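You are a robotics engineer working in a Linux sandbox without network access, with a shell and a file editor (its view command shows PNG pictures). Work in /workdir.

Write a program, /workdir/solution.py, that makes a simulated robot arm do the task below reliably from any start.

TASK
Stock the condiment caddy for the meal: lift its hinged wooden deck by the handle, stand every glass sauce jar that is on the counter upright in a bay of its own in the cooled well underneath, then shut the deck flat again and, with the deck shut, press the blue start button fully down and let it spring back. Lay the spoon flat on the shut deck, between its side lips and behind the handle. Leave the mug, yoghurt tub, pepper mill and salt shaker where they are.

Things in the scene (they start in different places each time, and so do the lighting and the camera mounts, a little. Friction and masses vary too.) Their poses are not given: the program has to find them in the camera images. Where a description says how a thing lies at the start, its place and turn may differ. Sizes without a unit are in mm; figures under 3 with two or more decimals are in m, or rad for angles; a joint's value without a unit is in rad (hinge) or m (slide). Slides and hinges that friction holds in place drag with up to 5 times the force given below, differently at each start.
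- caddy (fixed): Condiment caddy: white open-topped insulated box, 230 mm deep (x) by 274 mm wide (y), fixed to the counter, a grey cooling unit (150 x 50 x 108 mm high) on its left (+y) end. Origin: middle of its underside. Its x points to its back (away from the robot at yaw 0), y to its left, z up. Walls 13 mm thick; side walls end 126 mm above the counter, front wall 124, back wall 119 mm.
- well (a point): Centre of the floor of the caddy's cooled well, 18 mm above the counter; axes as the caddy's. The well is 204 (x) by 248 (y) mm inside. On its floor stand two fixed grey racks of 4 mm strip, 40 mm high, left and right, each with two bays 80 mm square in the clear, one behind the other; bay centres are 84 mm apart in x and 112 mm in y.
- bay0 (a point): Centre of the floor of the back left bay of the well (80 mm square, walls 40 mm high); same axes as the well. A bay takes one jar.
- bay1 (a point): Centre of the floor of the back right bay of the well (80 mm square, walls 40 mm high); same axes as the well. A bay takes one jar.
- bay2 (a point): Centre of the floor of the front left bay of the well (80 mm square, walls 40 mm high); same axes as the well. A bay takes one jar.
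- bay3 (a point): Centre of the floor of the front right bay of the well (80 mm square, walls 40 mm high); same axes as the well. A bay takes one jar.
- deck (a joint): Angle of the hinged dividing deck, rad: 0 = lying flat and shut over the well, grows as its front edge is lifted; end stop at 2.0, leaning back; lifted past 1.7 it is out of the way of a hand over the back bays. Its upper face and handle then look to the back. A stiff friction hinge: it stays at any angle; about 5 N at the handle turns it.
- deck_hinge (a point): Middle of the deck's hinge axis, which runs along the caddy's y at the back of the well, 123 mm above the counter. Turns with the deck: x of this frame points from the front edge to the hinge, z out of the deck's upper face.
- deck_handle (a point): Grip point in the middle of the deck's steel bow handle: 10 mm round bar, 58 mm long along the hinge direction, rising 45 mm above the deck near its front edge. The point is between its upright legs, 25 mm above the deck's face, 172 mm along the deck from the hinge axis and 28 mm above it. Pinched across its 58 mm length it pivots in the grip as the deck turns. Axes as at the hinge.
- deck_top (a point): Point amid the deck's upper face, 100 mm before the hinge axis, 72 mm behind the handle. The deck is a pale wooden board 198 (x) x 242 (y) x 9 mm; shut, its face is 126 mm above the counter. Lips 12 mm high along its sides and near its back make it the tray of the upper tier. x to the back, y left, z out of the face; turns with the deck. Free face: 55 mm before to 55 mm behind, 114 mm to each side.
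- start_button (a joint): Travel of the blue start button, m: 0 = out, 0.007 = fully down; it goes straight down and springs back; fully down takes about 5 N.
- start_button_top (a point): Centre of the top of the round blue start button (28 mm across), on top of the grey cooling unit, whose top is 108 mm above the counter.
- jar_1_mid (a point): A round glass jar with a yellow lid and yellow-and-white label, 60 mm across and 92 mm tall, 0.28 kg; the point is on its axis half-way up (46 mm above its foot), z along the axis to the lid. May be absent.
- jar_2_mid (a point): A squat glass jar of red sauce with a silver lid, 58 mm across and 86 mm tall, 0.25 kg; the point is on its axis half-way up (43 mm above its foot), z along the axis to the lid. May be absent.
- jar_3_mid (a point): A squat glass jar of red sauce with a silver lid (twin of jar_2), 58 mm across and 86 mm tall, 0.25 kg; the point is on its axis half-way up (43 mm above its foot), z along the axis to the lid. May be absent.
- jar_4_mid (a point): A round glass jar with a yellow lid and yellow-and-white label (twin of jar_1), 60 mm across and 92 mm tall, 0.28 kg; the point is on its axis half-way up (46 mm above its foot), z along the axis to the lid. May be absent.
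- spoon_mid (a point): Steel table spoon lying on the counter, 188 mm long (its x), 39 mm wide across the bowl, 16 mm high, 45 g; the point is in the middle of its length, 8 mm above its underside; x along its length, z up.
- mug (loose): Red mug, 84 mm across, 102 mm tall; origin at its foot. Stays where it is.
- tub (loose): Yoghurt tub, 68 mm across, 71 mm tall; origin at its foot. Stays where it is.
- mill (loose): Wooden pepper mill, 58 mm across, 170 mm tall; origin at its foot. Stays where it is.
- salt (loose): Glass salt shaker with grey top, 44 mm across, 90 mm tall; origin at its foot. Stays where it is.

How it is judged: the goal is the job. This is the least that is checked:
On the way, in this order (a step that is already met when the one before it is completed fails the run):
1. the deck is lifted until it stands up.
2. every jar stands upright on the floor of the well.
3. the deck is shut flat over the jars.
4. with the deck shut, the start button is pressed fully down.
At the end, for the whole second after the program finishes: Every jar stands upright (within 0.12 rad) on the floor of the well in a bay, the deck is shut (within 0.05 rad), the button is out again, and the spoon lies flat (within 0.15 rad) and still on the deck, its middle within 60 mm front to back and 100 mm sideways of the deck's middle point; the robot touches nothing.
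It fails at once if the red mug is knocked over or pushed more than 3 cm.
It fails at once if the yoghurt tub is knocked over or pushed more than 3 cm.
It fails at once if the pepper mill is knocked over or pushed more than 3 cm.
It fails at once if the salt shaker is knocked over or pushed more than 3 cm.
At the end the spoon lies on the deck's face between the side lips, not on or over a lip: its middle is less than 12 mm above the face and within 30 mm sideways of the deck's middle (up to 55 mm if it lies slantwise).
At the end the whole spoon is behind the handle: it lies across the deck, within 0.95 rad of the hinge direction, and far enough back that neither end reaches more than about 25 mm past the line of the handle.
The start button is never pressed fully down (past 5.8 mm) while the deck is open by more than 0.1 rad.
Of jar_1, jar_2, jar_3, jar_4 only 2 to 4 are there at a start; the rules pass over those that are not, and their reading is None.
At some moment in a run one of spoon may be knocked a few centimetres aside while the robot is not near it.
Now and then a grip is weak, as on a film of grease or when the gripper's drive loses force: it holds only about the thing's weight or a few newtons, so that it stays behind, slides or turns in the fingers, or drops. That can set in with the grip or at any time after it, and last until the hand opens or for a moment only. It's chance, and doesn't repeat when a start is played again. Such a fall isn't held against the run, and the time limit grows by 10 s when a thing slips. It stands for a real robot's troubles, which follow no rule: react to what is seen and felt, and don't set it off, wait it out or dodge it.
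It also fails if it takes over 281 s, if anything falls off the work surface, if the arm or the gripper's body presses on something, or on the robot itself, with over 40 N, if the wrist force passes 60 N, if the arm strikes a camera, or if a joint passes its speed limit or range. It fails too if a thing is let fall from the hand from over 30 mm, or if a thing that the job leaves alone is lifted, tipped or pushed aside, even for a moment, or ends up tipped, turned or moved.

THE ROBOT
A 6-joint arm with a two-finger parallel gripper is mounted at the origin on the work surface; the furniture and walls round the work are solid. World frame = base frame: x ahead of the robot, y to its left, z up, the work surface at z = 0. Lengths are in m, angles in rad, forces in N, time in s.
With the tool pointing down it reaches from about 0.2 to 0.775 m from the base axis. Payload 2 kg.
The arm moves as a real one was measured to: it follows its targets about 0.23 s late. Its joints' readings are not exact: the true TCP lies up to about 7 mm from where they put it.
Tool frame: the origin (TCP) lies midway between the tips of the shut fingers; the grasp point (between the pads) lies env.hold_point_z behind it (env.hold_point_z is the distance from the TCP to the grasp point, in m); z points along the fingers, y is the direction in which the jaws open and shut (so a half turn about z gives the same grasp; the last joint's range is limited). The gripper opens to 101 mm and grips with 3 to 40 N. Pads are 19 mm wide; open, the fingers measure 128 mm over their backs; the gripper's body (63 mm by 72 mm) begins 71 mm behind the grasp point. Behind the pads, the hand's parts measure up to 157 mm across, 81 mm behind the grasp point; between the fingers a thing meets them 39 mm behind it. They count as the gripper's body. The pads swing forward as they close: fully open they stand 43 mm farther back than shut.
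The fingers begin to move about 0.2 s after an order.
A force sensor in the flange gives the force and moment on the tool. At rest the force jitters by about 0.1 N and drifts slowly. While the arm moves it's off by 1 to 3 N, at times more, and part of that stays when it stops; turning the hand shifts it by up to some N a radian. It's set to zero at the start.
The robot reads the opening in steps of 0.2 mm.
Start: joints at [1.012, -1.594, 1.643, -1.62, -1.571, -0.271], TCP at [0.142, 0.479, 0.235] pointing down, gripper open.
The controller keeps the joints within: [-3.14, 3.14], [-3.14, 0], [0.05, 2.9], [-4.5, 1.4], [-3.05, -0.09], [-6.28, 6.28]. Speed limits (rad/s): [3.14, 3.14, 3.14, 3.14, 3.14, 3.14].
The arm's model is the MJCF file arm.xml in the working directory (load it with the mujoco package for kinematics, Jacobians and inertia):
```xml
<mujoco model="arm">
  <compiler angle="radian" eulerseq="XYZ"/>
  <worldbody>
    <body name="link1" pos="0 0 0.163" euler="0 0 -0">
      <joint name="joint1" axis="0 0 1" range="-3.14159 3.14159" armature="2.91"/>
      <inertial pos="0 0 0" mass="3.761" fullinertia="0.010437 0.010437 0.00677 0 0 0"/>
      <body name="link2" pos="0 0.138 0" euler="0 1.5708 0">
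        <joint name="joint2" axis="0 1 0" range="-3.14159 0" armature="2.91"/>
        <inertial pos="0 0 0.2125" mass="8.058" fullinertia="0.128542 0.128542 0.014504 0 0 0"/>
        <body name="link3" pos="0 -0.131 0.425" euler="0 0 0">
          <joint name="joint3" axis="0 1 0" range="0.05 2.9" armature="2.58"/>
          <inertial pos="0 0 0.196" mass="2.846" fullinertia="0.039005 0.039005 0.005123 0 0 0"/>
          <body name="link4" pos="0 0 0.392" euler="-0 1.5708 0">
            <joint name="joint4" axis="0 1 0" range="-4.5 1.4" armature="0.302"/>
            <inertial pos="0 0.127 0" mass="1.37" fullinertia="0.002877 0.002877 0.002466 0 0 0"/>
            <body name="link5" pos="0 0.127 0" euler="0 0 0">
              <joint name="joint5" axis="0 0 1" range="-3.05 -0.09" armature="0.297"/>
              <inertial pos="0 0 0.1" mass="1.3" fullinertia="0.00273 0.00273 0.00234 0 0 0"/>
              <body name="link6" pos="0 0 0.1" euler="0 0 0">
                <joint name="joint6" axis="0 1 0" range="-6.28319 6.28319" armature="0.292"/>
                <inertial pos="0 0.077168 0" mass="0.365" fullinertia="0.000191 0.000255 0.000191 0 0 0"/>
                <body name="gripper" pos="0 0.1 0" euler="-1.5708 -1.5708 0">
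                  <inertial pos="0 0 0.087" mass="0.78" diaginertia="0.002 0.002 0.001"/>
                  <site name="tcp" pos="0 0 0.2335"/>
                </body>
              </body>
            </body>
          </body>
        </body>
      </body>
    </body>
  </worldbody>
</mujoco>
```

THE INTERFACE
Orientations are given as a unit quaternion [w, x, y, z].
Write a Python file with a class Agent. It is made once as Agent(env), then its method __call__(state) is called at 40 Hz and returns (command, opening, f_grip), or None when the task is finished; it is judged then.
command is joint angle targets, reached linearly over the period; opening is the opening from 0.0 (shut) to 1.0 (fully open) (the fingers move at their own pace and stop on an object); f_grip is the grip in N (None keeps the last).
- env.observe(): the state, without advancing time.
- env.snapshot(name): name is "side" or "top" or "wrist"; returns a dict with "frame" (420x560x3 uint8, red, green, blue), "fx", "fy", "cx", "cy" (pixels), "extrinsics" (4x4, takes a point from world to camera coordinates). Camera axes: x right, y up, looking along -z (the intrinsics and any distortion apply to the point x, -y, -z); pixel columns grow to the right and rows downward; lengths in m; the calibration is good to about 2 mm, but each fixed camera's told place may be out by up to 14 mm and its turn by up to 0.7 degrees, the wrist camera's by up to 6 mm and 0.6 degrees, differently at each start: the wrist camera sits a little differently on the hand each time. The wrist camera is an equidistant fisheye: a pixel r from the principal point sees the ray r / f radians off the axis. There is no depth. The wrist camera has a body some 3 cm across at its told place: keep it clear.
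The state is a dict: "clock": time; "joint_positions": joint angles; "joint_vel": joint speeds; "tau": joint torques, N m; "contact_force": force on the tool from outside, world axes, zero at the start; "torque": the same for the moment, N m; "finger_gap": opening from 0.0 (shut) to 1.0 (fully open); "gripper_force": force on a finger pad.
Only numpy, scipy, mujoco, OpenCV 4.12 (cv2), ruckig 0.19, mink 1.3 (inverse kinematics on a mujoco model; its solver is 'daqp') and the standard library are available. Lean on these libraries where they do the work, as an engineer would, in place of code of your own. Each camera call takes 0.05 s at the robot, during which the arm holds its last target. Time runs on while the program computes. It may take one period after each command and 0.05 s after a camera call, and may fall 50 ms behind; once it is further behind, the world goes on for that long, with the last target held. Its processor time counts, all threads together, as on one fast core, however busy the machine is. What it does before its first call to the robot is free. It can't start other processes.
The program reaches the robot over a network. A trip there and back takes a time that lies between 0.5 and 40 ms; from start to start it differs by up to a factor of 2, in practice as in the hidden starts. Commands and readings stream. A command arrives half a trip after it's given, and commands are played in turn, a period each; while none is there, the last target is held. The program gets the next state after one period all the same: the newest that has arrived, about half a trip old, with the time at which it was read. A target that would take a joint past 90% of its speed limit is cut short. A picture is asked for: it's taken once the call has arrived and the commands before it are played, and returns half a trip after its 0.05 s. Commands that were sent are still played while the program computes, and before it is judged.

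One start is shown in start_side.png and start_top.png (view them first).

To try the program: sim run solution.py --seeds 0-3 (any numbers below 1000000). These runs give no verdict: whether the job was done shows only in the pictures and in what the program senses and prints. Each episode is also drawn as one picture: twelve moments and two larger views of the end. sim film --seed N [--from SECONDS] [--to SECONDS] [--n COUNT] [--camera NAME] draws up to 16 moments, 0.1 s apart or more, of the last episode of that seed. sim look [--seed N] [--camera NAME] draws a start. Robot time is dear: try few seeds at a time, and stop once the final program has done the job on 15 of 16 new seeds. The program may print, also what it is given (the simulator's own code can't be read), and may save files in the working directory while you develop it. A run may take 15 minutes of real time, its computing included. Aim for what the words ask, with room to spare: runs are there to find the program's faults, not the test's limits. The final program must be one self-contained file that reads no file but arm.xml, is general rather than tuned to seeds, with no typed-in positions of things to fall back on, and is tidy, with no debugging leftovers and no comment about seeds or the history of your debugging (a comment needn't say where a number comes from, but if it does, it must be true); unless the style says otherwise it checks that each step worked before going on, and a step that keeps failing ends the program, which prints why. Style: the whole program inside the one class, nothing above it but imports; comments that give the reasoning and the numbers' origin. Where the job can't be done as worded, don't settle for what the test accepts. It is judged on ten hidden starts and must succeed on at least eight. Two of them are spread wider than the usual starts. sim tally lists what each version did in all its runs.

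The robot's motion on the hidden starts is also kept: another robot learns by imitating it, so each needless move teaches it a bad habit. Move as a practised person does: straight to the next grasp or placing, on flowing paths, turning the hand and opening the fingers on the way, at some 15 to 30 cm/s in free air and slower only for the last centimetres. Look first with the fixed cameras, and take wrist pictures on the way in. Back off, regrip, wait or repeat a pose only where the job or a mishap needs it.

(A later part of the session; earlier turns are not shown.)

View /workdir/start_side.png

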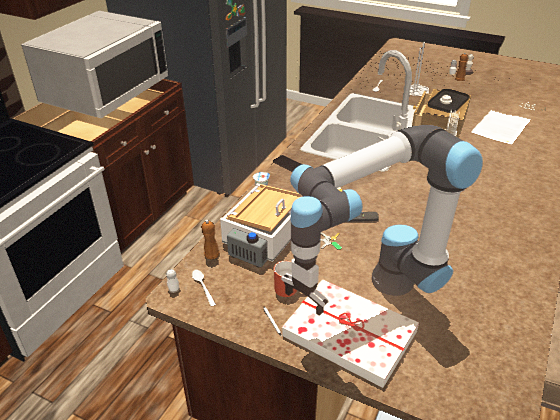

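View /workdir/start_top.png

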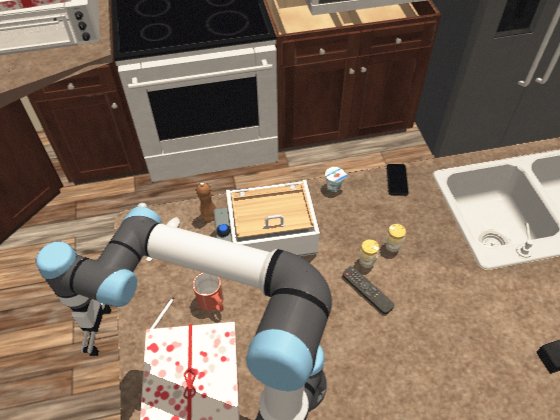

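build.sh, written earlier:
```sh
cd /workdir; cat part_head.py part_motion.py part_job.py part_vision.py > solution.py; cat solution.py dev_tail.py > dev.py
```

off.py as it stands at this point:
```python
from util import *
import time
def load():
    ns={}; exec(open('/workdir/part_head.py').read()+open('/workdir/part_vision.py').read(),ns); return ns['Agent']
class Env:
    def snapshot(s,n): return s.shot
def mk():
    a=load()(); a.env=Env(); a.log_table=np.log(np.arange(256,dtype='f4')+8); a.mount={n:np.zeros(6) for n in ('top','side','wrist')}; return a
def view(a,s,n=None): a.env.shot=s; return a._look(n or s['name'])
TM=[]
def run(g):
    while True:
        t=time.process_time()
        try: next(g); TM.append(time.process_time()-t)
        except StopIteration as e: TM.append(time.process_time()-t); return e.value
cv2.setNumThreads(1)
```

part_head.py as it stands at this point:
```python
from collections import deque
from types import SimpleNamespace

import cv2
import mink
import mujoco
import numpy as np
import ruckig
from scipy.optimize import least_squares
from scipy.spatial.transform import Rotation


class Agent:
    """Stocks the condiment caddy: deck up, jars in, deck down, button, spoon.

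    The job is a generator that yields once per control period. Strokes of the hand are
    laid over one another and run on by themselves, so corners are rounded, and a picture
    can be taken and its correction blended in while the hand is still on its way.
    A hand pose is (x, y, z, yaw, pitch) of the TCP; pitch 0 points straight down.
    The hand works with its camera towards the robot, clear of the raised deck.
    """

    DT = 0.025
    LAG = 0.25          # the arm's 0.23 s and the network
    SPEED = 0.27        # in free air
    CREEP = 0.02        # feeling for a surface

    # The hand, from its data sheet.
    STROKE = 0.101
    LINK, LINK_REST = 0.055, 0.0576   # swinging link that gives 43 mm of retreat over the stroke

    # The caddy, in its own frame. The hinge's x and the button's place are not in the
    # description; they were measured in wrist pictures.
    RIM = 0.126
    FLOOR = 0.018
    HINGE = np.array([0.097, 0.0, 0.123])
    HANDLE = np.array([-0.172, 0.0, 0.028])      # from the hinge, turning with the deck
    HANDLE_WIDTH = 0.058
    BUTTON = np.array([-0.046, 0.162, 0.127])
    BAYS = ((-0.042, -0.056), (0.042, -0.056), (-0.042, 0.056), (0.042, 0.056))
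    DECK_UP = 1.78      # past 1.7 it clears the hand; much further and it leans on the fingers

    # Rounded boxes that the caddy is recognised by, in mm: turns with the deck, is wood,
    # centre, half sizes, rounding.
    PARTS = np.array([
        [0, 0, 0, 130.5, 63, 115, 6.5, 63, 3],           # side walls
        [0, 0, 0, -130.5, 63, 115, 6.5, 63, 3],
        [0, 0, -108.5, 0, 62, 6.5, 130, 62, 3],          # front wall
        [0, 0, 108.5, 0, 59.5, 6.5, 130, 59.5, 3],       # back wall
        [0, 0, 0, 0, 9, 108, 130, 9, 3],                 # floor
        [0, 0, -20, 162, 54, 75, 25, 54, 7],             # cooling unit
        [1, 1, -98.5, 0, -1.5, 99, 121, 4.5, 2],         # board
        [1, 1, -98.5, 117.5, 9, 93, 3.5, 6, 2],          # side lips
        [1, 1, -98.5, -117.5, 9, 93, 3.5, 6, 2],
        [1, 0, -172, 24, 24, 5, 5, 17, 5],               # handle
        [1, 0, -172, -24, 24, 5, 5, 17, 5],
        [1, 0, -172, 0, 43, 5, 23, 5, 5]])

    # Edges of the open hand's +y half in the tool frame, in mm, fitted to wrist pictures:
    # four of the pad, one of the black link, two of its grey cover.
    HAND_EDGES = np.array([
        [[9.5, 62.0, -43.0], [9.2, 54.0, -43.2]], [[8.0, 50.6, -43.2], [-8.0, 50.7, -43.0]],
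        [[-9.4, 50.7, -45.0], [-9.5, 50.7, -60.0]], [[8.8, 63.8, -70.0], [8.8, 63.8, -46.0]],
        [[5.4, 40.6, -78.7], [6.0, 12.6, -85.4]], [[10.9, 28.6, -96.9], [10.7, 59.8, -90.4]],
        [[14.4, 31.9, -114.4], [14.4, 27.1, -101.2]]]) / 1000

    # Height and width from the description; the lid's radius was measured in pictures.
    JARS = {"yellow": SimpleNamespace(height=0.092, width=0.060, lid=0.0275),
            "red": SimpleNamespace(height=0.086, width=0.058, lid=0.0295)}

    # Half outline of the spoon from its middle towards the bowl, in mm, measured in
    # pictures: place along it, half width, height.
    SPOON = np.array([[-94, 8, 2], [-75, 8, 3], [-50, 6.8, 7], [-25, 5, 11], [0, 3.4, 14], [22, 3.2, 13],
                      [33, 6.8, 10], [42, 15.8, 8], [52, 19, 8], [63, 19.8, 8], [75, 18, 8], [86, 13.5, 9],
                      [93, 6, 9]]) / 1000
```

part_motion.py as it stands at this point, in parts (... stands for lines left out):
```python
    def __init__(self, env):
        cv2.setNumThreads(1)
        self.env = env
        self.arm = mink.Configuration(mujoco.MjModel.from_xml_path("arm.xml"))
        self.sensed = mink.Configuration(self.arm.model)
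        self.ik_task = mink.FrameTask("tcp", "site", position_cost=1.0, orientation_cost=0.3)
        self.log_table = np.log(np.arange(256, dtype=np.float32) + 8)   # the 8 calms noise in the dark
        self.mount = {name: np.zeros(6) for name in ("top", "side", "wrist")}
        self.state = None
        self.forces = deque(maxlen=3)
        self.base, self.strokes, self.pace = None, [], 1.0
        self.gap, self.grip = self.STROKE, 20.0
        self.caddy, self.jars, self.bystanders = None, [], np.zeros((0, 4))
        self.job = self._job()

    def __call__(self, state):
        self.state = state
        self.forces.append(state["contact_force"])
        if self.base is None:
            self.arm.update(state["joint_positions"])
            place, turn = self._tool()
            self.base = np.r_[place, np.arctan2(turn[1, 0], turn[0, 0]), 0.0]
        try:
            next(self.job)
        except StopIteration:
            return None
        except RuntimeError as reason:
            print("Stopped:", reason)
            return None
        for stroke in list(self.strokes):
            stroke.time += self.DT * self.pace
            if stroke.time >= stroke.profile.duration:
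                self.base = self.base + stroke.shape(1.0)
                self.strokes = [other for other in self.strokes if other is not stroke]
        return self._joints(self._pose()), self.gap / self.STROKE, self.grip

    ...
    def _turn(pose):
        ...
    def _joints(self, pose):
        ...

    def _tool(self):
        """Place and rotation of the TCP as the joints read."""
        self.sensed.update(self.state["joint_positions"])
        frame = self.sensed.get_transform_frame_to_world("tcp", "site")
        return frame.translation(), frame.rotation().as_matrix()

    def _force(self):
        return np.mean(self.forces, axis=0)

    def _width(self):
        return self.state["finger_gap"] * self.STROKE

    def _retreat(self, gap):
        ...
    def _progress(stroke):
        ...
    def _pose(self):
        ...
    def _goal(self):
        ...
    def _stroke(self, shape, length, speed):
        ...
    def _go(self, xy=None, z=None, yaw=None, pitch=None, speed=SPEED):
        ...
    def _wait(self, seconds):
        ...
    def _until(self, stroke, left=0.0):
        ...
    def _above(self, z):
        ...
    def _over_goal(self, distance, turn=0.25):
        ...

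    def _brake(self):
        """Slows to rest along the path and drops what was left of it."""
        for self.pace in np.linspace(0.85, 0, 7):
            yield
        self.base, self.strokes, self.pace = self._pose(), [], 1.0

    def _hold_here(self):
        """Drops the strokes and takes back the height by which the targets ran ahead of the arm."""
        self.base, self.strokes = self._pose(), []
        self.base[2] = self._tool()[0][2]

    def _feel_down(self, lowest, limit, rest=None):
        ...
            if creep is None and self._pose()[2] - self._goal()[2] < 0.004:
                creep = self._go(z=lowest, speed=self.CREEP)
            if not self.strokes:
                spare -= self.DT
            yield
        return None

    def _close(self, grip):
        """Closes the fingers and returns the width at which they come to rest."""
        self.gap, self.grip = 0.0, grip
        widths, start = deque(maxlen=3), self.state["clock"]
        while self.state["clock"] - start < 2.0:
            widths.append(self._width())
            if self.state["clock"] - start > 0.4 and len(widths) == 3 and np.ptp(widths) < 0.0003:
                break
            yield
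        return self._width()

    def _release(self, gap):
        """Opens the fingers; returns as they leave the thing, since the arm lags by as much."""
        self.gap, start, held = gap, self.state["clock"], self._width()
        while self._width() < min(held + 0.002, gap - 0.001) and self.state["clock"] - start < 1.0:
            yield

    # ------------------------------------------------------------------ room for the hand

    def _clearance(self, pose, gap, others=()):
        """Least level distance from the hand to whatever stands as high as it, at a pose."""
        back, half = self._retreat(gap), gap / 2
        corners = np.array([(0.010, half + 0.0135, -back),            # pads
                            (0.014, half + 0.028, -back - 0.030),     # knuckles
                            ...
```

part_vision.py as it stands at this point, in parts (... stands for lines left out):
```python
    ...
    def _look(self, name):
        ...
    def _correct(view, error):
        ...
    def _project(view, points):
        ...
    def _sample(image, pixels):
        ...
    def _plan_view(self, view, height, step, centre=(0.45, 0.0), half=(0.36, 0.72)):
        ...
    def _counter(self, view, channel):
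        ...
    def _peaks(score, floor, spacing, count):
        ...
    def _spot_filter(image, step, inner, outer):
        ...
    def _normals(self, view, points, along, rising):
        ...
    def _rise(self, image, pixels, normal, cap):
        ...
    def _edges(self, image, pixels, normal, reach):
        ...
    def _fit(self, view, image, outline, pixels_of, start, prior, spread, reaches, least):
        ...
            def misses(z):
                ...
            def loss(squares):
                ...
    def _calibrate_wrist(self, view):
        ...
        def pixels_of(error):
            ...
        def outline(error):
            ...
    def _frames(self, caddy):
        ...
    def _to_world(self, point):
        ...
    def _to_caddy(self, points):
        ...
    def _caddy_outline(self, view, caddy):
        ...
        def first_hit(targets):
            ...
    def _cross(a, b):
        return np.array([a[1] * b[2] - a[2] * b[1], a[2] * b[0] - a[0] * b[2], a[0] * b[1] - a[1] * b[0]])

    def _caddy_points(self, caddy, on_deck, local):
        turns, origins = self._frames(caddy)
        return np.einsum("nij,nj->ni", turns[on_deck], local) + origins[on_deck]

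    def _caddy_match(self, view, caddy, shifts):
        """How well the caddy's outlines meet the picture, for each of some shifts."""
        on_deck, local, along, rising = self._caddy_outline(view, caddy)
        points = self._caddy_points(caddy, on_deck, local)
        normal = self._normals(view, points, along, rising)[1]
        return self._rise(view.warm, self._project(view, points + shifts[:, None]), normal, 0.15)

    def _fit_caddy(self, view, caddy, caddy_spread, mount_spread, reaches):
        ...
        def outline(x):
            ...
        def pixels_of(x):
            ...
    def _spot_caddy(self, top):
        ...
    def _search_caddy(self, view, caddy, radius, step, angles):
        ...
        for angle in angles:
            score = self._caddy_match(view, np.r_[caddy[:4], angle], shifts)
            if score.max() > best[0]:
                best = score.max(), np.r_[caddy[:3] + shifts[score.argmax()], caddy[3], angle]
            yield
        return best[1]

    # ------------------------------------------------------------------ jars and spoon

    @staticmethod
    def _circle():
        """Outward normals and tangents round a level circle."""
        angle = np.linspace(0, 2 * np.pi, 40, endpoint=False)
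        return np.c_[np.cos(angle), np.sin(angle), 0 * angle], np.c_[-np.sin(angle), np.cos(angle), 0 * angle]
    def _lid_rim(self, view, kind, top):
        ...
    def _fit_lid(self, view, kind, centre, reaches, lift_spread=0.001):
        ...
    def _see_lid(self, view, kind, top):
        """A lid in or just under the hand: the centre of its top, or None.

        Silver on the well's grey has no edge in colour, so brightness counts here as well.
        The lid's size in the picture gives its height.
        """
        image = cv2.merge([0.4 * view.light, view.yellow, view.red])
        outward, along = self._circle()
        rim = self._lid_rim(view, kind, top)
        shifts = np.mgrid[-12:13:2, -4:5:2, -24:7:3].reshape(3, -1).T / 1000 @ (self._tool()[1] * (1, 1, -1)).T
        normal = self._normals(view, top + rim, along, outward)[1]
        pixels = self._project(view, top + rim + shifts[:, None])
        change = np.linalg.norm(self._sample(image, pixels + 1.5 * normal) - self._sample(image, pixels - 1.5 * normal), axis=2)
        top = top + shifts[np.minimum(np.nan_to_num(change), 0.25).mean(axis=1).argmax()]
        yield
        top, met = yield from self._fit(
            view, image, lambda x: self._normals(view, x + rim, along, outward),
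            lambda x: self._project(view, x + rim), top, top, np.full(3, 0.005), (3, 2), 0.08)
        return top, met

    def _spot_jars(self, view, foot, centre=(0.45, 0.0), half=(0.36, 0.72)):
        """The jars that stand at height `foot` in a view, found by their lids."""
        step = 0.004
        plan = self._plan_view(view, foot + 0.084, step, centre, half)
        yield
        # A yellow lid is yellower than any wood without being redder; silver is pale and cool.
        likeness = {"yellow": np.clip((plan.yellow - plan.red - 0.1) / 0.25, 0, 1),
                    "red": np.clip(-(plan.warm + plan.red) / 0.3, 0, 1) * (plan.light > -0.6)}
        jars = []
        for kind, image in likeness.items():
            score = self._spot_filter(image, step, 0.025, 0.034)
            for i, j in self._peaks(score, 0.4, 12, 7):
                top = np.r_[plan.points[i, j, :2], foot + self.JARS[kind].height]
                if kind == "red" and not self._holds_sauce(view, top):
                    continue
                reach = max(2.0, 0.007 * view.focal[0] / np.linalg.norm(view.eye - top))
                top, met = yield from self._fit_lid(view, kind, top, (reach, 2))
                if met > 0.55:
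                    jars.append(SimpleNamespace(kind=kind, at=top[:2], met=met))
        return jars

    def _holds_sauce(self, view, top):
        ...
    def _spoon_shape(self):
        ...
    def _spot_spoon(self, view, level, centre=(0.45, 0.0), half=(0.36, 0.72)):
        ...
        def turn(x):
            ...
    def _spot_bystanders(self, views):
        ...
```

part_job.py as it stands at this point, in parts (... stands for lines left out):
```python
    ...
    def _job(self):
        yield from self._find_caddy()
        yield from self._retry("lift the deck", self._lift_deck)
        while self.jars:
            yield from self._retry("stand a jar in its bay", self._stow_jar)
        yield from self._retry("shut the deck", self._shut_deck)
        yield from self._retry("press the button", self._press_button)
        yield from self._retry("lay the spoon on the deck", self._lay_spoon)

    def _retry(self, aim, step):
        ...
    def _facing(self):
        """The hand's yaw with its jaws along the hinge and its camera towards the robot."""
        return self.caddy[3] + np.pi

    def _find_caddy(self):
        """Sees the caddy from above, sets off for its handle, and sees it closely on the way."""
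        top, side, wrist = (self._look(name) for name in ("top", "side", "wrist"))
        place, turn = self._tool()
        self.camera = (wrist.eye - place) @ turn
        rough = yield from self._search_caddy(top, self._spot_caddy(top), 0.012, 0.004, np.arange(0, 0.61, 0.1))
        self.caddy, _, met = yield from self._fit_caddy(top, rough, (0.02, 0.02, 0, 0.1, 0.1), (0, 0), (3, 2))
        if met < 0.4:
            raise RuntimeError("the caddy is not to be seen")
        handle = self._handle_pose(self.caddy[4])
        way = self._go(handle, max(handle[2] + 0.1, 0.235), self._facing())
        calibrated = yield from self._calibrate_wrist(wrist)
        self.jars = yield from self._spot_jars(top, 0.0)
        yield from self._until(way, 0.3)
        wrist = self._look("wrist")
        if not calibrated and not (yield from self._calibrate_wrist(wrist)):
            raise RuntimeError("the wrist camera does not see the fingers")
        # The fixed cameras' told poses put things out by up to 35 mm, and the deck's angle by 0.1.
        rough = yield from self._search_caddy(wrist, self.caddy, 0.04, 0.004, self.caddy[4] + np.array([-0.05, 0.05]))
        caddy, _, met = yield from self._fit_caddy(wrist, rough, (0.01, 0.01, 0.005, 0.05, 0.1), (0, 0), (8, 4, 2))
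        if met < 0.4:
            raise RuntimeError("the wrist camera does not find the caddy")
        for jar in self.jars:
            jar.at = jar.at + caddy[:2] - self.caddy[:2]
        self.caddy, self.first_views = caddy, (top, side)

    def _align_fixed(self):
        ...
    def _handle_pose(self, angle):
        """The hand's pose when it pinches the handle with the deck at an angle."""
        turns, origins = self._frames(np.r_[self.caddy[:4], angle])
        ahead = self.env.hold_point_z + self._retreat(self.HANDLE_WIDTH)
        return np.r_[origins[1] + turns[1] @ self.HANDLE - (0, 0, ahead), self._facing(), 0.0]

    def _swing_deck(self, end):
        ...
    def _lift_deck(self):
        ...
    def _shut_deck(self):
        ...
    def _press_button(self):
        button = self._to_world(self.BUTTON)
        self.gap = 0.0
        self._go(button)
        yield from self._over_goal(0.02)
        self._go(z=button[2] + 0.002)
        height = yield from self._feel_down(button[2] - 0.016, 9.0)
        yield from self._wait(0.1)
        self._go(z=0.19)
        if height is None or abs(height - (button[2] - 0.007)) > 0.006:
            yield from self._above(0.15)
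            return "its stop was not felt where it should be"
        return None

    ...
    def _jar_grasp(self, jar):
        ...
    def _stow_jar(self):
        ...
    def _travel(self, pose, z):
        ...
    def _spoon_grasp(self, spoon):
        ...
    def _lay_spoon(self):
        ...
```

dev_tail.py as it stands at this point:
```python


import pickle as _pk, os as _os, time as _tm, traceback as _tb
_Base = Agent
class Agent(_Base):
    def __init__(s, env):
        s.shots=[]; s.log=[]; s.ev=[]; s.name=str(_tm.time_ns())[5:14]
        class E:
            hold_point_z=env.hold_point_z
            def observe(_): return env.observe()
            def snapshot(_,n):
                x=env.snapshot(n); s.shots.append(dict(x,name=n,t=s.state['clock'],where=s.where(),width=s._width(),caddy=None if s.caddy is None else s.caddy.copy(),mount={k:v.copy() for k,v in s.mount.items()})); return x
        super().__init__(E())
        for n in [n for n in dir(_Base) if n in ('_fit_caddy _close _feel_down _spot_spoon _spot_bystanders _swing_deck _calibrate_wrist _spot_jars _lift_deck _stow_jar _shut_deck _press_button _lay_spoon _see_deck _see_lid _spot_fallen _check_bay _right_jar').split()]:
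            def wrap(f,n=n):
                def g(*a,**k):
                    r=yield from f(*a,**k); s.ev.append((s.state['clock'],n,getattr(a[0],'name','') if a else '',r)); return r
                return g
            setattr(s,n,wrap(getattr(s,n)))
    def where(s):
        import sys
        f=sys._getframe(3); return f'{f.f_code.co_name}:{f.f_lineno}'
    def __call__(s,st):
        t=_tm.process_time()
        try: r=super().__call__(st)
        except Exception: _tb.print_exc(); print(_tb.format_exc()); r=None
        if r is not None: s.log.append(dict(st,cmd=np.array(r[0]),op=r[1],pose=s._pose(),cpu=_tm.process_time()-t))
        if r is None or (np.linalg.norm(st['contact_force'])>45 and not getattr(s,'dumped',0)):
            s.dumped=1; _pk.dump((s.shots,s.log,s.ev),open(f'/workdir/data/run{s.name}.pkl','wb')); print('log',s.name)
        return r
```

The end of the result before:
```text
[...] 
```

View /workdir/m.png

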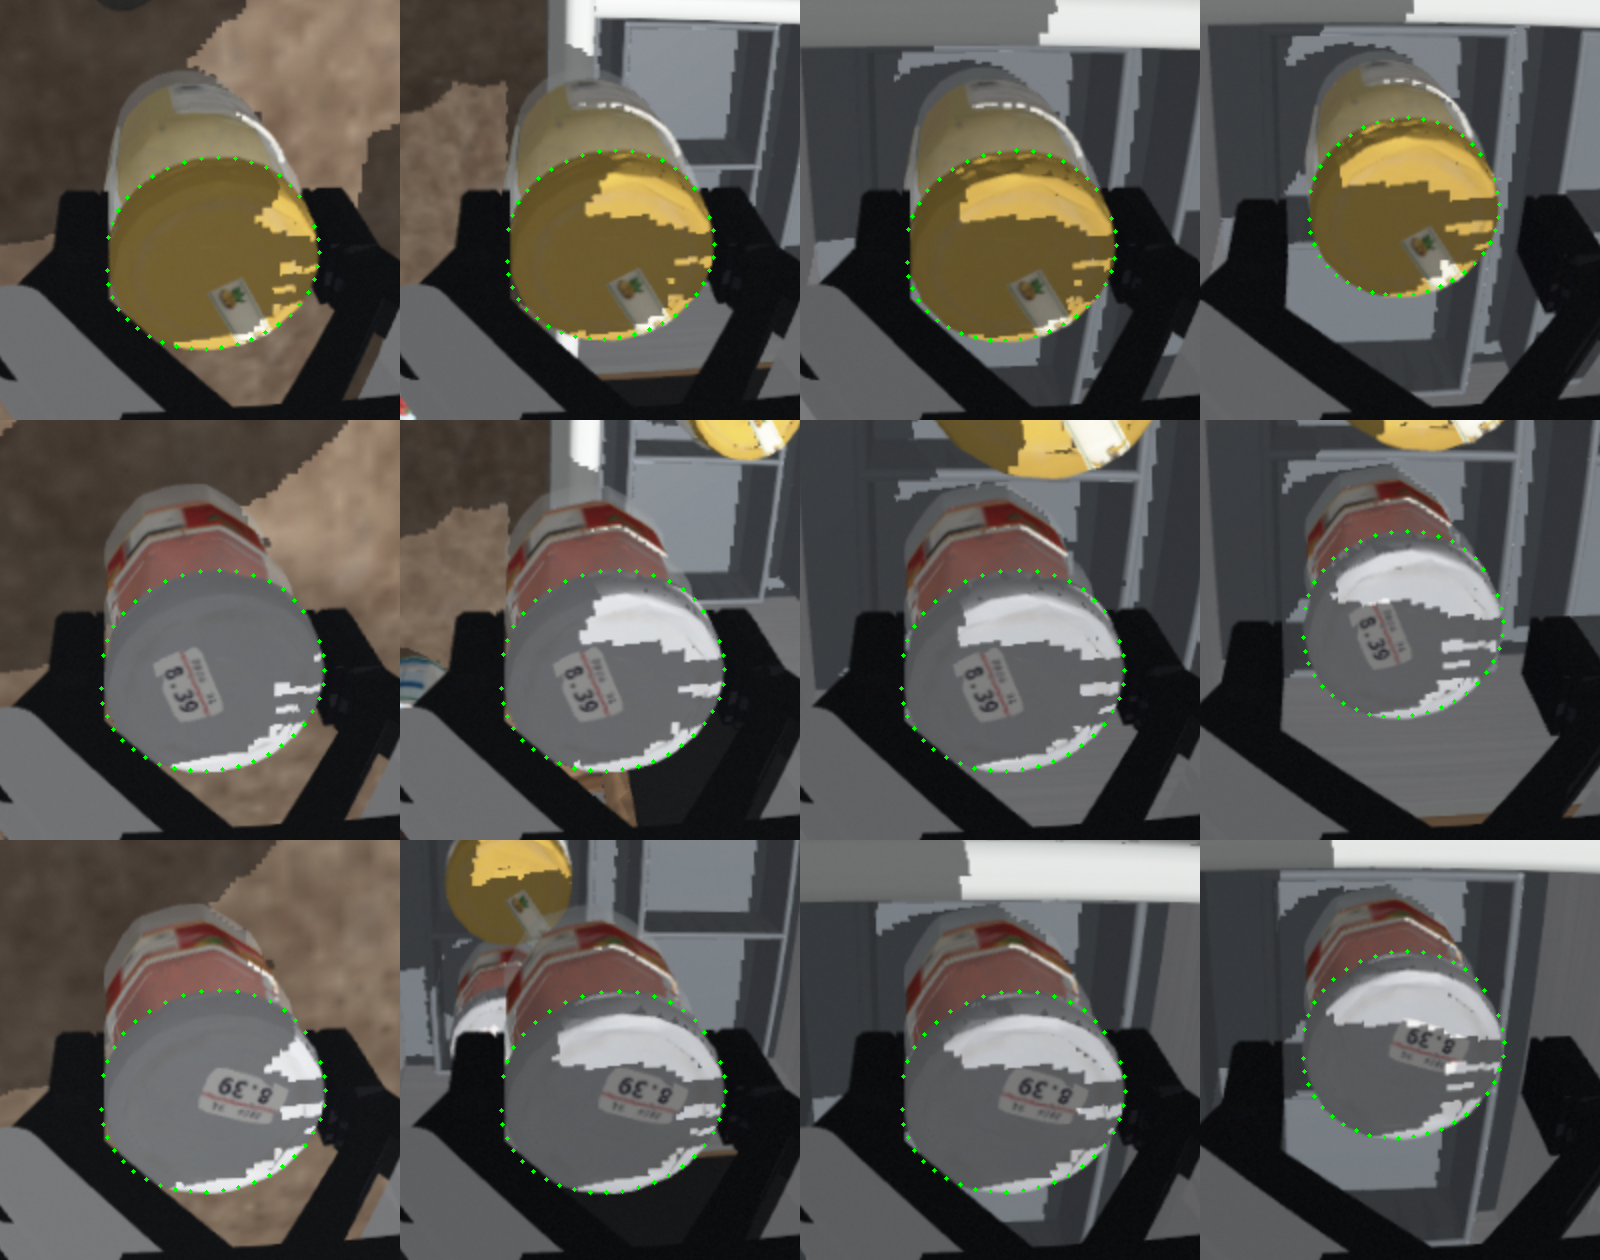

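```bash
cd /workdir; python - <<'E'
def sub(f,*pairs):
    s=open(f).read()
    for a,b in zip(pairs[::2],pairs[1::2]):
        assert s.count(a)==1,(f,a,s.count(a)); s=s.replace(a,b)
    open(f,'w').write(s)
open('ed.py','w').write('''def sub(f,*pairs):
    s=open(f).read()
    for a,b in zip(pairs[::2],pairs[1::2]):
        assert s.count(a)==1,(f,a,s.count(a)); s=s.replace(a,b)
    open(f,'w').write(s)
def between(f,a,b,new):
    s=open(f).read(); i=s.index(a); j=s.index(b,i) if b else len(s); open(f,'w').write(s[:i]+new+s[j:])
''')
from ed import *
sub('part_head.py','CREEP = 0.02        # feeling for a surface','CREEP = 0.01        # feeling for a surface: the stiff arm overshoots by 2 N per mm/s',
'0.162, 0.127]','0.162, 0.131]',
"        [1, 0, -172, 24, 24,","        [1, 0, -98.5, 0, -6.5, 97, 119, 0.5, 0.5],       # dark underside\n        [1, 0, -172, 24, 24,",
"    DT = 0.025\n",'''    class Trouble(Exception):
        """A step did not work and may be tried again."""

    DT = 0.025
''')
between('part_head.py','    # Height and width from','    # Half outline','''    # Height and width are from the description, the lid's radius from pictures. `depth` is
    # how far the lid's top stands behind the TCP in the grasp: the yellow jar is held by its
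    # lid alone, since its sloping shoulder squeezes it out of the pads.
    JARS = {"yellow": SimpleNamespace(height=0.092, width=0.060, lid=0.0275, depth=0.031),
            "red": SimpleNamespace(height=0.086, width=0.058, lid=0.0293, depth=0.039)}

''')
sub('part_motion.py','''            next(self.job)
''','''            if self._width() < self.least_width:
                self.least_width = -np.inf
                self.job.throw(self.Trouble("it slipped from the fingers"))
            else:
                next(self.job)
''','''        self.caddy, self.jars,''','''        self.least_width = -np.inf      # narrower than this, the fingers have lost their load
        self.caddy, self.jars,''','deque(maxlen=3)\n        self.base','deque(maxlen=2)\n        self.base')
between('part_motion.py','    def _hold_here','    def _close','''    def _feel_down(self, z, limit, give=0.006):
        """Watches the descent under way and creeps on from its end to at most `give` below z.

        Returns the height at which more than `limit` newtons stopped the hand, or None.
        """
        rest, creep, spare = deque([self._force()[2]], maxlen=16), None, self.LAG + 0.1
        while spare > 0:
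            # The reading wanders with the motion, so it is compared with its recent median.
            if self._force()[2] - np.median(rest) > limit:
                height = self._tool()[0][2]
                self.base, self.strokes = self._pose(), []
                self.base[2] = height + 0.0005
                yield
                return height
            rest.append(self._force()[2])
            if creep is None and self._pose()[2] - self._goal()[2] < 0.0005:
                creep = self._go(z=z - give, speed=self.CREEP)
            if not self.strokes:
                spare -= self.DT
            yield
        return None

''')
between('part_motion.py','    def _close','    # ------------------------------------------------------------------ room','''    def _close(self, grip, least, most):
        """Closes the fingers on a thing of a given width, and from then on watches for its loss."""
        self.gap, self.grip = 0.0, grip
        widths, start = deque(maxlen=3), self.state["clock"]
        while self.state["clock"] - start < 2.0:
            widths.append(self._width())
            if self.state["clock"] - start > 0.4 and len(widths) == 3 and np.ptp(widths) < 0.0003:
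                break
            yield
        if not least < self._width() < most:
            raise self.Trouble(f"the fingers closed to {1000 * self._width():.0f} mm")
        self.least_width = least
        return self._width()

    def _open(self, gap):
        self.gap, self.least_width = gap, -np.inf

    def _opened(self, width):
        """Waits until the fingers have opened to a width."""
        start = self.state["clock"]
        while self._width() < width and self.state["clock"] - start < 1.5:
            yield

''')
sub('part_vision.py','''        return top, met

    def _spot_jars''','''        return top if met > 0.55 else None

    def _spot_jars''','np.clip((plan.yellow - plan.red - 0.1) / 0.25, 0, 1),','np.clip((plan.yellow - plan.red - 0.1) / 0.25, 0, 1) * (plan.red < 0.16),',
'if met > 0.55:\n','if met > 0.65:\n',
'''    # ------------------------------------------------------------------ jars and spoon''','''    def _see_deck(self, views, angles):
        """The deck's angle: the best of some angles over the views, then fitted in the first."""
        scores = []
        for angle in angles:
            caddy = np.r_[self.caddy[:4], angle]
            scores.append(sum(self._caddy_match(view, caddy, np.zeros((1, 3)), True)[0] for view in views))
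            yield
        caddy = np.r_[self.caddy[:4], angles[np.argmax(scores)]]
        caddy, _, _ = yield from self._fit_caddy(views[0], caddy, (0.001, 0.001, 0.001, 0.002, 0.03), (0, 0), (5, 2))
        return caddy[4]

    # ------------------------------------------------------------------ jars and spoon''',
'''caddy, shifts):
        """How well''','''caddy, shifts, deck_only=False):
        """How well''',
'''        points = self._caddy_points(caddy, on_deck, local)
        normal = self._normals(view, points, along, rising)[1]
''','''        keep = on_deck >= deck_only
        points = self._caddy_points(caddy, on_deck, local)[keep]
        normal = self._normals(view, points, along[keep], rising[keep])[1]
''')
E
cat > part_job.py <<'E'
    # ------------------------------------------------------------------ the job

    def _job(self):
        yield from self._find_caddy()
        yield from self._retry("lift the deck", self._lift_deck, self._refind_handle)
        while self.jars:
            yield from self._retry("stand a jar in its bay", self._stow_jar, self._refind_jars)
        yield from self._retry("shut the deck", self._shut_deck, self._refind_handle)
        yield from self._retry("press the button", self._press_button, self._refind_button)
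        yield from self._retry("lay the spoon on the deck", self._lay_spoon, self._refind_spoon)

    def _retry(self, aim, step, recover):
        """Runs a step; after trouble it stops the hand, takes stock and tries again."""
        for attempt in range(5):
            try:
                if attempt:
                    yield from self._brake()
                    yield from recover()
                yield from step()
                return
            except self.Trouble as trouble:
                print(f"At {self.state['clock']:.1f} s, trying to {aim}: {trouble}.")
        raise RuntimeError(f"five tries to {aim} failed")

    def _facing(self):
        """The hand's yaw with its jaws along the hinge and its camera towards the robot."""
        return self.caddy[3] + np.pi

    def _find_caddy(self):
        """Sees the caddy from above, sets off for its handle, and sees it closely on the way."""
        top, side, wrist = (self._look(name) for name in ("top", "side", "wrist"))
        place, turn = self._tool()
        self.camera = (wrist.eye - place) @ turn
        rough = yield from self._search_caddy(top, self._spot_caddy(top), 0.012, 0.004, np.arange(0, 0.61, 0.1))
        self.caddy, _, met = yield from self._fit_caddy(top, rough, (0.02, 0.02, 0, 0.1, 0.1), (0, 0), (3, 2))
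        if met < 0.4:
            raise RuntimeError("the caddy is not to be seen")
        handle = self._handle_pose(self.caddy[4])
        way = self._go(handle, max(handle[2] + 0.1, 0.235), self._facing())
        calibrated = yield from self._calibrate_wrist(wrist)
        self.jars = yield from self._spot_jars(top, 0.0)
        if not self.jars:
            raise RuntimeError("no jar is to be seen")
        yield from self._until(way, 0.35)
        wrist = self._look("wrist")
        if not calibrated and not (yield from self._calibrate_wrist(wrist)):
            raise RuntimeError("the wrist camera does not see the fingers")
        # The top camera's told pose can put things out by 35 mm.
        rough = yield from self._search_caddy(wrist, self.caddy, 0.04, 0.004, self.caddy[4] + np.array([-0.03, 0.03]))
        caddy, _, met = yield from self._fit_caddy(wrist, rough, (0.01, 0.01, 0.005, 0.05, 0.1), (0, 0), (8, 4, 2))
        if met < 0.4:
            raise RuntimeError("the wrist camera does not find the caddy")
        for jar in self.jars:
            jar.at = jar.at + caddy[:2] - self.caddy[:2]
        self.caddy = caddy
        handle = self._handle_pose(self.caddy[4])
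        self.gap = 0.084
        self._go(handle, yaw=handle[3])
        self._go(z=handle[2], speed=0.17)
        yield from self._wait(0.2)
        caddy, _, met = yield from self._fit_caddy(self._look("wrist"), caddy, (0.005, 0.005, 0.005, 0.02, 0.05), (0, 0), (4, 2))
        if met > 0.4:
            self.caddy = caddy
        handle = self._handle_pose(self.caddy[4])
        self._go(handle, handle[2], handle[3])
        # The caddy is now well known, and serves to correct the fixed cameras.
        for view in (top, side):
            seen = yield from self._search_caddy(view, self.caddy, 0.04, 0.004, self.caddy[4:])
            self.mount[view.name] = np.r_[view.rot @ (seen[:3] - self.caddy[:3]), 0, 0, 0]
            _, self.mount[view.name], _ = yield from self._fit_caddy(view, self.caddy, np.zeros(5), (0.008, 0.005), (3, 2))
        self.first_top = top

    # ------------------------------------------------------------------ deck

    def _handle_pose(self, angle):
        """The hand's pose when it pinches the handle with the deck at an angle."""
        turns, origins = self._frames(np.r_[self.caddy[:4], angle])
        ahead = self.env.hold_point_z + self._retreat(self.HANDLE_WIDTH)
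        return np.r_[origins[1] + turns[1] @ self.HANDLE - (0, 0, ahead), self._facing(), 0.0]

    def _pinch_handle(self):
        """Closes on the handle as the hand arrives; returns the free reading of the force sensor."""
        while self.strokes:
            yield
        rest = self._force()
        yield from self._close(40.0, self.HANDLE_WIDTH - 0.009, self.HANDLE_WIDTH + 0.006)
        return rest

    def _swing_deck(self, end, rest):
        """Leads the pinched handle round the hinge, giving way to forces that do not turn the deck."""
        start = self.caddy[4]
        first = self._handle_pose(start)
        self._stroke(lambda s: self._handle_pose(start + s * (end - start)) - first, 0.175 * abs(end - start), 0.18)
        while self.strokes:
            turns, origins = self._frames(self.caddy)
            x, _, z = (self._tool()[0] - first[:3] + turns[1] @ self.HANDLE) @ turns[0]
            tangent = turns[0] @ (z, 0, -x) / np.hypot(x, z)
            force = self._force() - rest
            self.base[:3] += 0.0002 * self.DT * (force - tangent * (force @ tangent))
            yield

    def _lift_deck(self):
        rest = yield from self._pinch_handle()
        yield from self._swing_deck(self.DECK_UP, rest)
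        yield from self._wait(0.1)
        self._open(self.STROKE)
        yield
        wrist, top, side = (self._look(name) for name in ("wrist", "top", "side"))
        self.caddy[4] = yield from self._see_deck([wrist, side], self.DECK_UP + np.arange(-0.2, 0.06, 0.04))
        if self.caddy[4] < 1.7:
            raise self.Trouble(f"it stands at only {self.caddy[4]:.2f} rad")
        yield from self._opened(0.075)
        rise = self._go(z=self._over_deck())
        self.bystanders = yield from self._spot_bystanders([self.first_top, top, side])
        yield from self._until(rise, 0.25)

    def _over_deck(self):
        """TCP height at which the wide-open fingers pass 25 mm above the raised deck's edge."""
        return self.caddy[2] + self.HINGE[2] + 0.195 + 0.025 - self._retreat(self.STROKE)

    def _refind_handle(self):
        """Opens the fingers, sees where the deck has stayed, and goes back to the handle."""
        self._open(self.STROKE)
        yield from self._opened(0.095)
        views = [self._look(name) for name in ("wrist", "side", "top")]
        self.caddy[4] = max((yield from self._see_deck(views, np.arange(0, 2.01, 0.04))), 0.0)
        handle = self._handle_pose(self.caddy[4])
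        if np.linalg.norm(handle[:2] - self._goal()[:2]) > 0.02:
            yield from self._until(self._go(z=max(handle[2] + 0.035, self._goal()[2])), 0.15)
            self._go(handle, yaw=handle[3])
            yield from self._over_goal(0.008)
        self._go(handle, handle[2], handle[3], speed=0.15)

    def _reach_over_deck(self):
        """From the well up and over the raised deck's edge, down to the handle behind it."""
        handle = self._handle_pose(self.caddy[4])
        self._go(z=self._over_deck())
        yield from self._above(self.RIM + 0.01)
        self.gap = self.STROKE
        yield from self._above(self._over_deck() - 0.055)
        self._go(handle, yaw=handle[3])
        yield from self._over_goal(0.01)
        self._go(z=handle[2])

    def _shut_deck(self):
        if self.caddy[4] > 1.5 and self._to_caddy(self._goal()[:3])[0] < self.HINGE[0]:
            yield from self._reach_over_deck()
        rest = yield from self._pinch_handle()
        # The pads creep a little on the handle, so the last 7 mm are felt for.
        yield from self._swing_deck(min(0.04, self.caddy[4]), rest)
        yield from self._feel_down(self._handle_pose(0.0)[2], 6.0, 0.01)
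        self._open(0.076)
        yield
        self.spoon_views = [self._look("side"), self._look("top")]
        yield from self._opened(self.HANDLE_WIDTH + 0.002)
        self._go(z=0.195)
        self.caddy[4] = yield from self._see_deck([self._look("wrist")], np.arange(0, 0.17, 0.04))
        if self.caddy[4] > 0.03:
            raise self.Trouble(f"it is still open by {self.caddy[4]:.2f} rad")

    # ------------------------------------------------------------------ button

    def _press_button(self):
        button = self._to_world(self.BUTTON)
        yield from self._above(self.caddy[2] + 0.175)      # clear of the handle
        self._go(button)
        self.gap = 0.0
        yield from self._over_goal(0.02)
        stop = button[2] - 0.007
        self._go(z=stop + 0.003, speed=0.15)
        height = yield from self._feel_down(stop, 7.0)
        yield from self._wait(0.1)
        self._go(z=0.19)
        if height is None or abs(height - stop) > 0.004:
            raise self.Trouble("its stop was not felt where it should be")

    def _refind_button(self):
        self._open(0.076)
        yield from self._until(self._go(z=0.23))
        yield from self._wait(self.LAG)
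        caddy, _, met = yield from self._fit_caddy(self._look("wrist"), self.caddy, (0.005, 0.005, 0.005, 0.02, 0.02), (0, 0), (6, 3, 2))
        if met > 0.4:
            self.caddy = caddy

    # ------------------------------------------------------------------ jars

    def _travel(self, pose, z=None):
        """Sets off for a place beside or in the caddy, keeping clear of the raised deck."""
        def by_deck(p):
            return (p[..., 0] > 0.05) & (np.abs(p[..., 1]) < 0.2)

        here, there = self._to_caddy(self._goal()[:3]), self._to_caddy(pose[:3])
        if self._goal()[2] > self._over_deck() - 0.01:
            self._go(pose, yaw=pose[3])
            while self.strokes and by_deck(self._to_caddy(self._pose()[:3])):
                yield
            self._go(z=z)
            return
        if by_deck(here + np.linspace(0, 1, 30)[:, None] * (there - here)).any():
            outer = max(here[1], there[1], key=abs)
            self._go(self._to_world(np.array([0.02, np.sign(outer) * np.clip(abs(outer), 0.2, 0.22), 0])),
                     yaw=(self._goal()[3] + pose[3]) / 2)
            yield from self._over_goal(0.04, 0.4)
        self._go(pose, z, pose[3])

    def _jar_grasp(self, jar):
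        """Pose, opening and merit of the roomiest grasp that needs little turning."""
        kind = self.JARS[jar.kind]
        others = [other for other in self.jars if other is not jar]
        gap, options = kind.width + 0.02, []
        for turn in np.arange(-1.6, 1.61, 0.2):
            pose = np.r_[jar.at, self.caddy[2] + kind.height - kind.depth, self._facing() + turn, 0.0]
            options.append((min(self._clearance(pose, gap, others), 0.02) - 0.003 * abs(turn), pose))
        merit, pose = max(options, key=lambda option: option[0])
        return pose, gap, merit

    def _stow_jar(self):
        if not self.jars:
            return
        if not self.free_bays:
            raise RuntimeError("there is a jar left but no free bay")
        # Nearest to the caddy first, so that none is carried over the others, unless it is hemmed in.
        jar = max(self.jars, key=lambda j: self._jar_grasp(j)[2] - 0.03 * np.linalg.norm(j.at - self.caddy[:2]))
        self.lost = None
        yield from self._pick_jar(jar)
        self.lost = jar
        yield from self._place_jar(jar, self._to_world(np.r_[self.free_bays[0], self.FLOOR]))
        self.jars, self.free_bays, self.lost = [j for j in self.jars if j is not jar], self.free_bays[1:], None

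    def _pick_jar(self, jar):
        kind = self.JARS[jar.kind]
        grasp, gap, _ = self._jar_grasp(jar)
        yield from self._above(self.caddy[2] + self.RIM)
        yield from self._travel(grasp, 0.18)
        self.gap = gap
        yield from self._over_goal(0.025)
        self._go(z=grasp[2], speed=0.18)
        yield from self._wait(0.15)
        view = self._look("wrist")
        top = np.r_[jar.at, self.caddy[2] + kind.height]
        top, met = yield from self._fit_lid(view, jar.kind, top, (16, 5, 2))
        if met < 0.6:
            raise self.Trouble("it is not where it was seen")
        jar.at = top[:2]
        self._go(top)
        while self.strokes:
            yield
        yield from self._close(15.0, 0.045, kind.width + 0.005)

    def _place_jar(self, jar, bay):
        kind = self.JARS[jar.kind]
        hang = kind.height - kind.depth
        self._go(z=self.caddy[2] + self.RIM + hang + 0.035)
        yield from self._above(self.caddy[2] + hang + 0.08)
        yield from self._travel(np.r_[bay, self._facing(), 0])
        yield from self._over_goal(0.03)
        # Quickly down to 15 mm above the racks, which are 40 mm high.
        fall = self._go(z=bay[2] + hang + 0.055, speed=0.2)
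        view = self._look("wrist")
        # The picture is newer than the last state, so the hand's pose is taken from it.
        place, turn = self._tool_in(view)
        top = yield from self._see_lid(view, jar.kind, place + (0, 0, kind.depth))
        if top is None:
            raise self.Trouble("it is not seen upright in the fingers")
        held = self._turn(self._goal()) @ ((top - place) @ turn)
        floor = bay[2] + kind.height - held[2]
        self._go(bay - held)
        yield from self._until(fall, 0.25)
        self._go(z=floor + 0.002, speed=0.08)
        height = yield from self._feel_down(floor, 4.0)
        if height is not None and height > floor + 0.03:
            raise self.Trouble("it met the rack")
        width = self._width()
        self._open(width + 0.012)
        yield from self._opened(width + 0.003)
        self._go(z=0.18)
        top = yield from self._see_lid(self._look("wrist"), jar.kind, bay + (0, 0, kind.height + 0.004))
        if top is None or not self._in_bay(top, jar.kind, bay):
            raise self.Trouble("it is not seen standing there")

    def _in_bay(self, top, kind, bay):
        """Whether a lid is where that of a jar standing in the bay must be; the bay leaves 11 mm."""
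        return np.hypot(*(top - bay)[:2]) < 0.018 and abs(top[2] - bay[2] - self.JARS[kind].height) < 0.007

    def _refind_jars(self):
        self._open(max(0.075, self._width()))
        yield from self._opened(0.07)
        yield from self._until(self._go(z=0.24))
        yield from self._wait(0.8)
        views = [self._look(n) for n in ("wrist", "top", "side")]
        jars = yield from self._spot_jars(views[0], self.caddy[2])
        for j in jars:
            for k in self.jars:
                if np.linalg.norm(j.at - k.at) < 0.04:
                    k.at = j.at

    # ------------------------------------------------------------------ spoon

    def _spoon_grasp(self, spoon):
        """The grasp near the spoon's middle with room for hand and camera, and its offset from it."""
        options = []
        for flip in (0, np.pi):
            yaw = (spoon[3] + flip) % (2 * np.pi)
            for offset in (0.005, -0.01, 0.018, -0.025, -0.04):
                place = spoon[:3] + (offset * np.cos(spoon[3]), offset * np.sin(spoon[3]), 0)
                pose = np.r_[place, yaw, 0.0]
                merit = (min(self._clearance(pose, self.SPOON_GAP), 0.02) - 0.1 * abs(offset - 0.005)
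                         - 0.002 * abs(yaw - self._goal()[3]))
                options.append((merit, pose, offset * np.cos(flip)))
        return max(options, key=lambda option: option[0])[1:]

    def _lay_spoon(self):
        level = self.caddy[2]
        for view in self.spoon_views:
            spoon = yield from self._spot_spoon(view, level)
            if spoon is not None:
                break
        else:
            raise self.Trouble("it is not to be seen")
        yield from self._above(self.caddy[2] + 0.15)
        self.gap = self.SPOON_GAP
        grasp, _ = self._spoon_grasp(spoon)
        way = self._go(grasp, yaw=grasp[3])
        yield from self._until(way, 0.3)
        spoon = yield from self._spot_spoon(self._look("wrist"), level, spoon[:2], (0.17, 0.17))
        if spoon is None:
            raise self.Trouble("it is not where it was seen")
        grasp, offset = self._spoon_grasp(spoon)
        self._go(grasp, yaw=grasp[3])
        yield from self._over_goal(0.015, 0.1)
        touch = level - self._retreat(self.SPOON_GAP)
        self._go(z=touch + 0.005, speed=0.2)
        yield from self._wait(0.4)
        spoon = yield from self._spot_spoon(self._look("wrist"), level, spoon[:2], (0.13, 0.13))
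        if spoon is not None:
            grasp, offset = self._spoon_grasp(spoon)
            self._go(grasp, yaw=grasp[3])
        height = yield from self._feel_down(touch, 3.0)
        self._go(z=self._goal()[2] + 0.005)
        width = yield from self._close(15.0, 0.003, 0.036)
        self._look("wrist")
        hang = 0.0
        self._go(z=0.205)
        yield from self._above(0.14)
        yaw = min((self._facing() + side * np.pi / 2 for side in (-1, 1)), key=lambda a: abs(a - grasp[3]))
        spot = self._to_world(np.r_[self.HINGE[0] - 0.095, 0, self.RIM]) + offset * np.array([np.cos(yaw), np.sin(yaw), 0])
        self._go(spot, yaw=yaw)
        yield from self._over_goal(0.015, 0.1)
        self._go(z=spot[2] + hang + 0.004, speed=0.15)
        self._look("wrist")
        yield from self._feel_down(spot[2] + hang, 3.0)
        self._open(self.SPOON_GAP)
        yield from self._opened(width + 0.003)
        yield from self._until(self._go(z=0.21))
        spoon = yield from self._spot_spoon(self._look("wrist"), spot[2], spot[:2], (0.15, 0.15))

    def _refind_spoon(self):
        self._open(self.SPOON_GAP)
        yield from self._until(self._go(z=0.21))
        yield from self._wait(0.5)
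        self.spoon_views = [self._look(n) for n in ("wrist", "side", "top")]

E
python - <<'E'
from ed import *
sub('part_head.py','    # Half outline','    SPOON_GAP = 0.044\n\n    # Half outline')
sub('part_motion.py','        self.job = self._job()','        self.free_bays, self.lost = self.BAYS, None\n        self.job = self._job()',
'''    def _force(self)''','''    def _tool_in(self, view):
        """Place and rotation of the TCP at the moment of a wrist picture."""
        tool = np.linalg.inv(view.told) @ self.tool_to_camera
        return tool[:3, 3], tool[:3, :3]

    def _force(self)''')
sub('part_job.py','''        self.camera = (wrist.eye - place) @ turn
''','''        self.camera = (wrist.eye - place) @ turn
        self.tool_to_camera = wrist.told @ np.block([[turn, place[:, None]], [np.zeros(3), 1]])
''')
sub('part_vision.py','(self._tool()[1] * (1, 1, -1)).T','(self._tool_in(view)[1] * (1, 1, -1)).T')
sub('dev_tail.py',"        try: r=super().__call__(st)\n        except Exception: _tb.print_exc(); print","        try:\n            r=super().__call__(st)\n            if HOOK: HOOK(s)\n        except Exception: print","_Base = Agent","_Base = Agent\nHOOK=None")
E
sh build.sh; cat dev.py - > dev_swing.py <<'E'
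def HOOK(s):
    if s.least_width>.046 and s.strokes and s.caddy[4]<1 and len(s.log)%9==0: s._look('wrist'); s._look('side'); s._look('top')
E
sim run dev_swing.py --seeds 1; python rep.py
```

```text
seed 1: ran (44.77 s)
  peaks (forces smoothed over 0.04 s; joint_speed as a share of its limit): {'wrist_N': 40.69, 'joint_speed': 0.54}
  printed:
    log 196948966
seed 1 drawn, picture: /workdir/pics/film_5_1.png
1 run
0.47 _fit_caddy top (([ 0.5158,  0.0371, -0.    ,  0.1291,  0.0428]), 0.71)
0.52 _calibrate_wrist wrist True
0.69 _spot_jars top [(kind='yellow', at=([ 0.4248, -0.406 ]), met=(0.95)), (kind='yellow', at=([ 0.6   , -0.3576]), met=(0.95))]
2.75 _fit_caddy wrist (([0.5367, 0.0146, 0.0083, 0.1322, 0.0054]), 0.58)
3.08 _fit_caddy wrist (([ 0.5362,  0.0141,  0.0041,  0.1309, -0.0018]), 0.65)
3.16 _fit_caddy top (([0.5362, 0.0141, 0.0041, 0.1309, 0.0263]), 0.75)
3.23 _fit_caddy side (([0.5362, 0.0141, 0.0041, 0.1309, 0.0263]), 0.83)
4.28 _close  0.05668725198412698
8.63 _swing_deck  None
9.24 _fit_caddy wrist (([0.5371, 0.0151, 0.0024, 0.1382, 1.7264]), 0.5)
9.24 _see_deck  1.7264460905061323
9.47 _spot_bystanders  [[0.306 0.198 0.042 0.102]
 [0.09  0.    0.034 0.071]
 [0.678 0.24  0.029 0.17 ]
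 [0.684 0.402 0.022 0.09 ]]
9.57 _lift_deck  None
12.75 _close  0.054978869047619054
14.76 _see_lid wrist [ 0.5276 -0.1255  0.2578]
16.56 _feel_down  0.08285696949973825
17.00 _see_lid wrist [ 0.501  -0.0468  0.1149]
17.00 _stow_jar  None
20.36 _close  0.054978869047619054
22.64 _see_lid wrist [ 0.5517 -0.1158  0.2567]
24.39 _feel_down  0.08380444966880762
24.82 _see_lid wrist [ 0.5848 -0.0363  0.1148]
24.82 _stow_jar  None
27.27 _close  0.05653194444444445
29.25 _swing_deck  None
31.35 _feel_down  0.12160092010187878
31.88 _fit_caddy wrist (([ 0.5364,  0.0142,  0.0036,  0.1296, -0.0018]), 0.77)
31.88 _see_deck  -0.0017782322068911017
31.88 _shut_deck  None
34.31 _feel_down  0.12752800331172268
34.41 _press_button  None
34.51 _spot_spoon side [0.6125 0.2993 0.0041 3.5447]
35.69 _spot_spoon wrist [0.6124 0.2976 0.0042 3.5438]
36.28 _spot_spoon wrist [0.6121 0.2979 0.004  3.5415]
37.83 _feel_down  -0.001850225279927148
38.26 _close  0.031993353174603174
42.23 _feel_down  0.12662011132992518
43.43 _spot_spoon wrist [0.5375 0.0147 0.1288 4.8511]
43.43 _lay_spoon  None
cpu [0.0139 0.0139 0.0145 0.0146 0.0148 0.0173 0.0275 0.0625]
```

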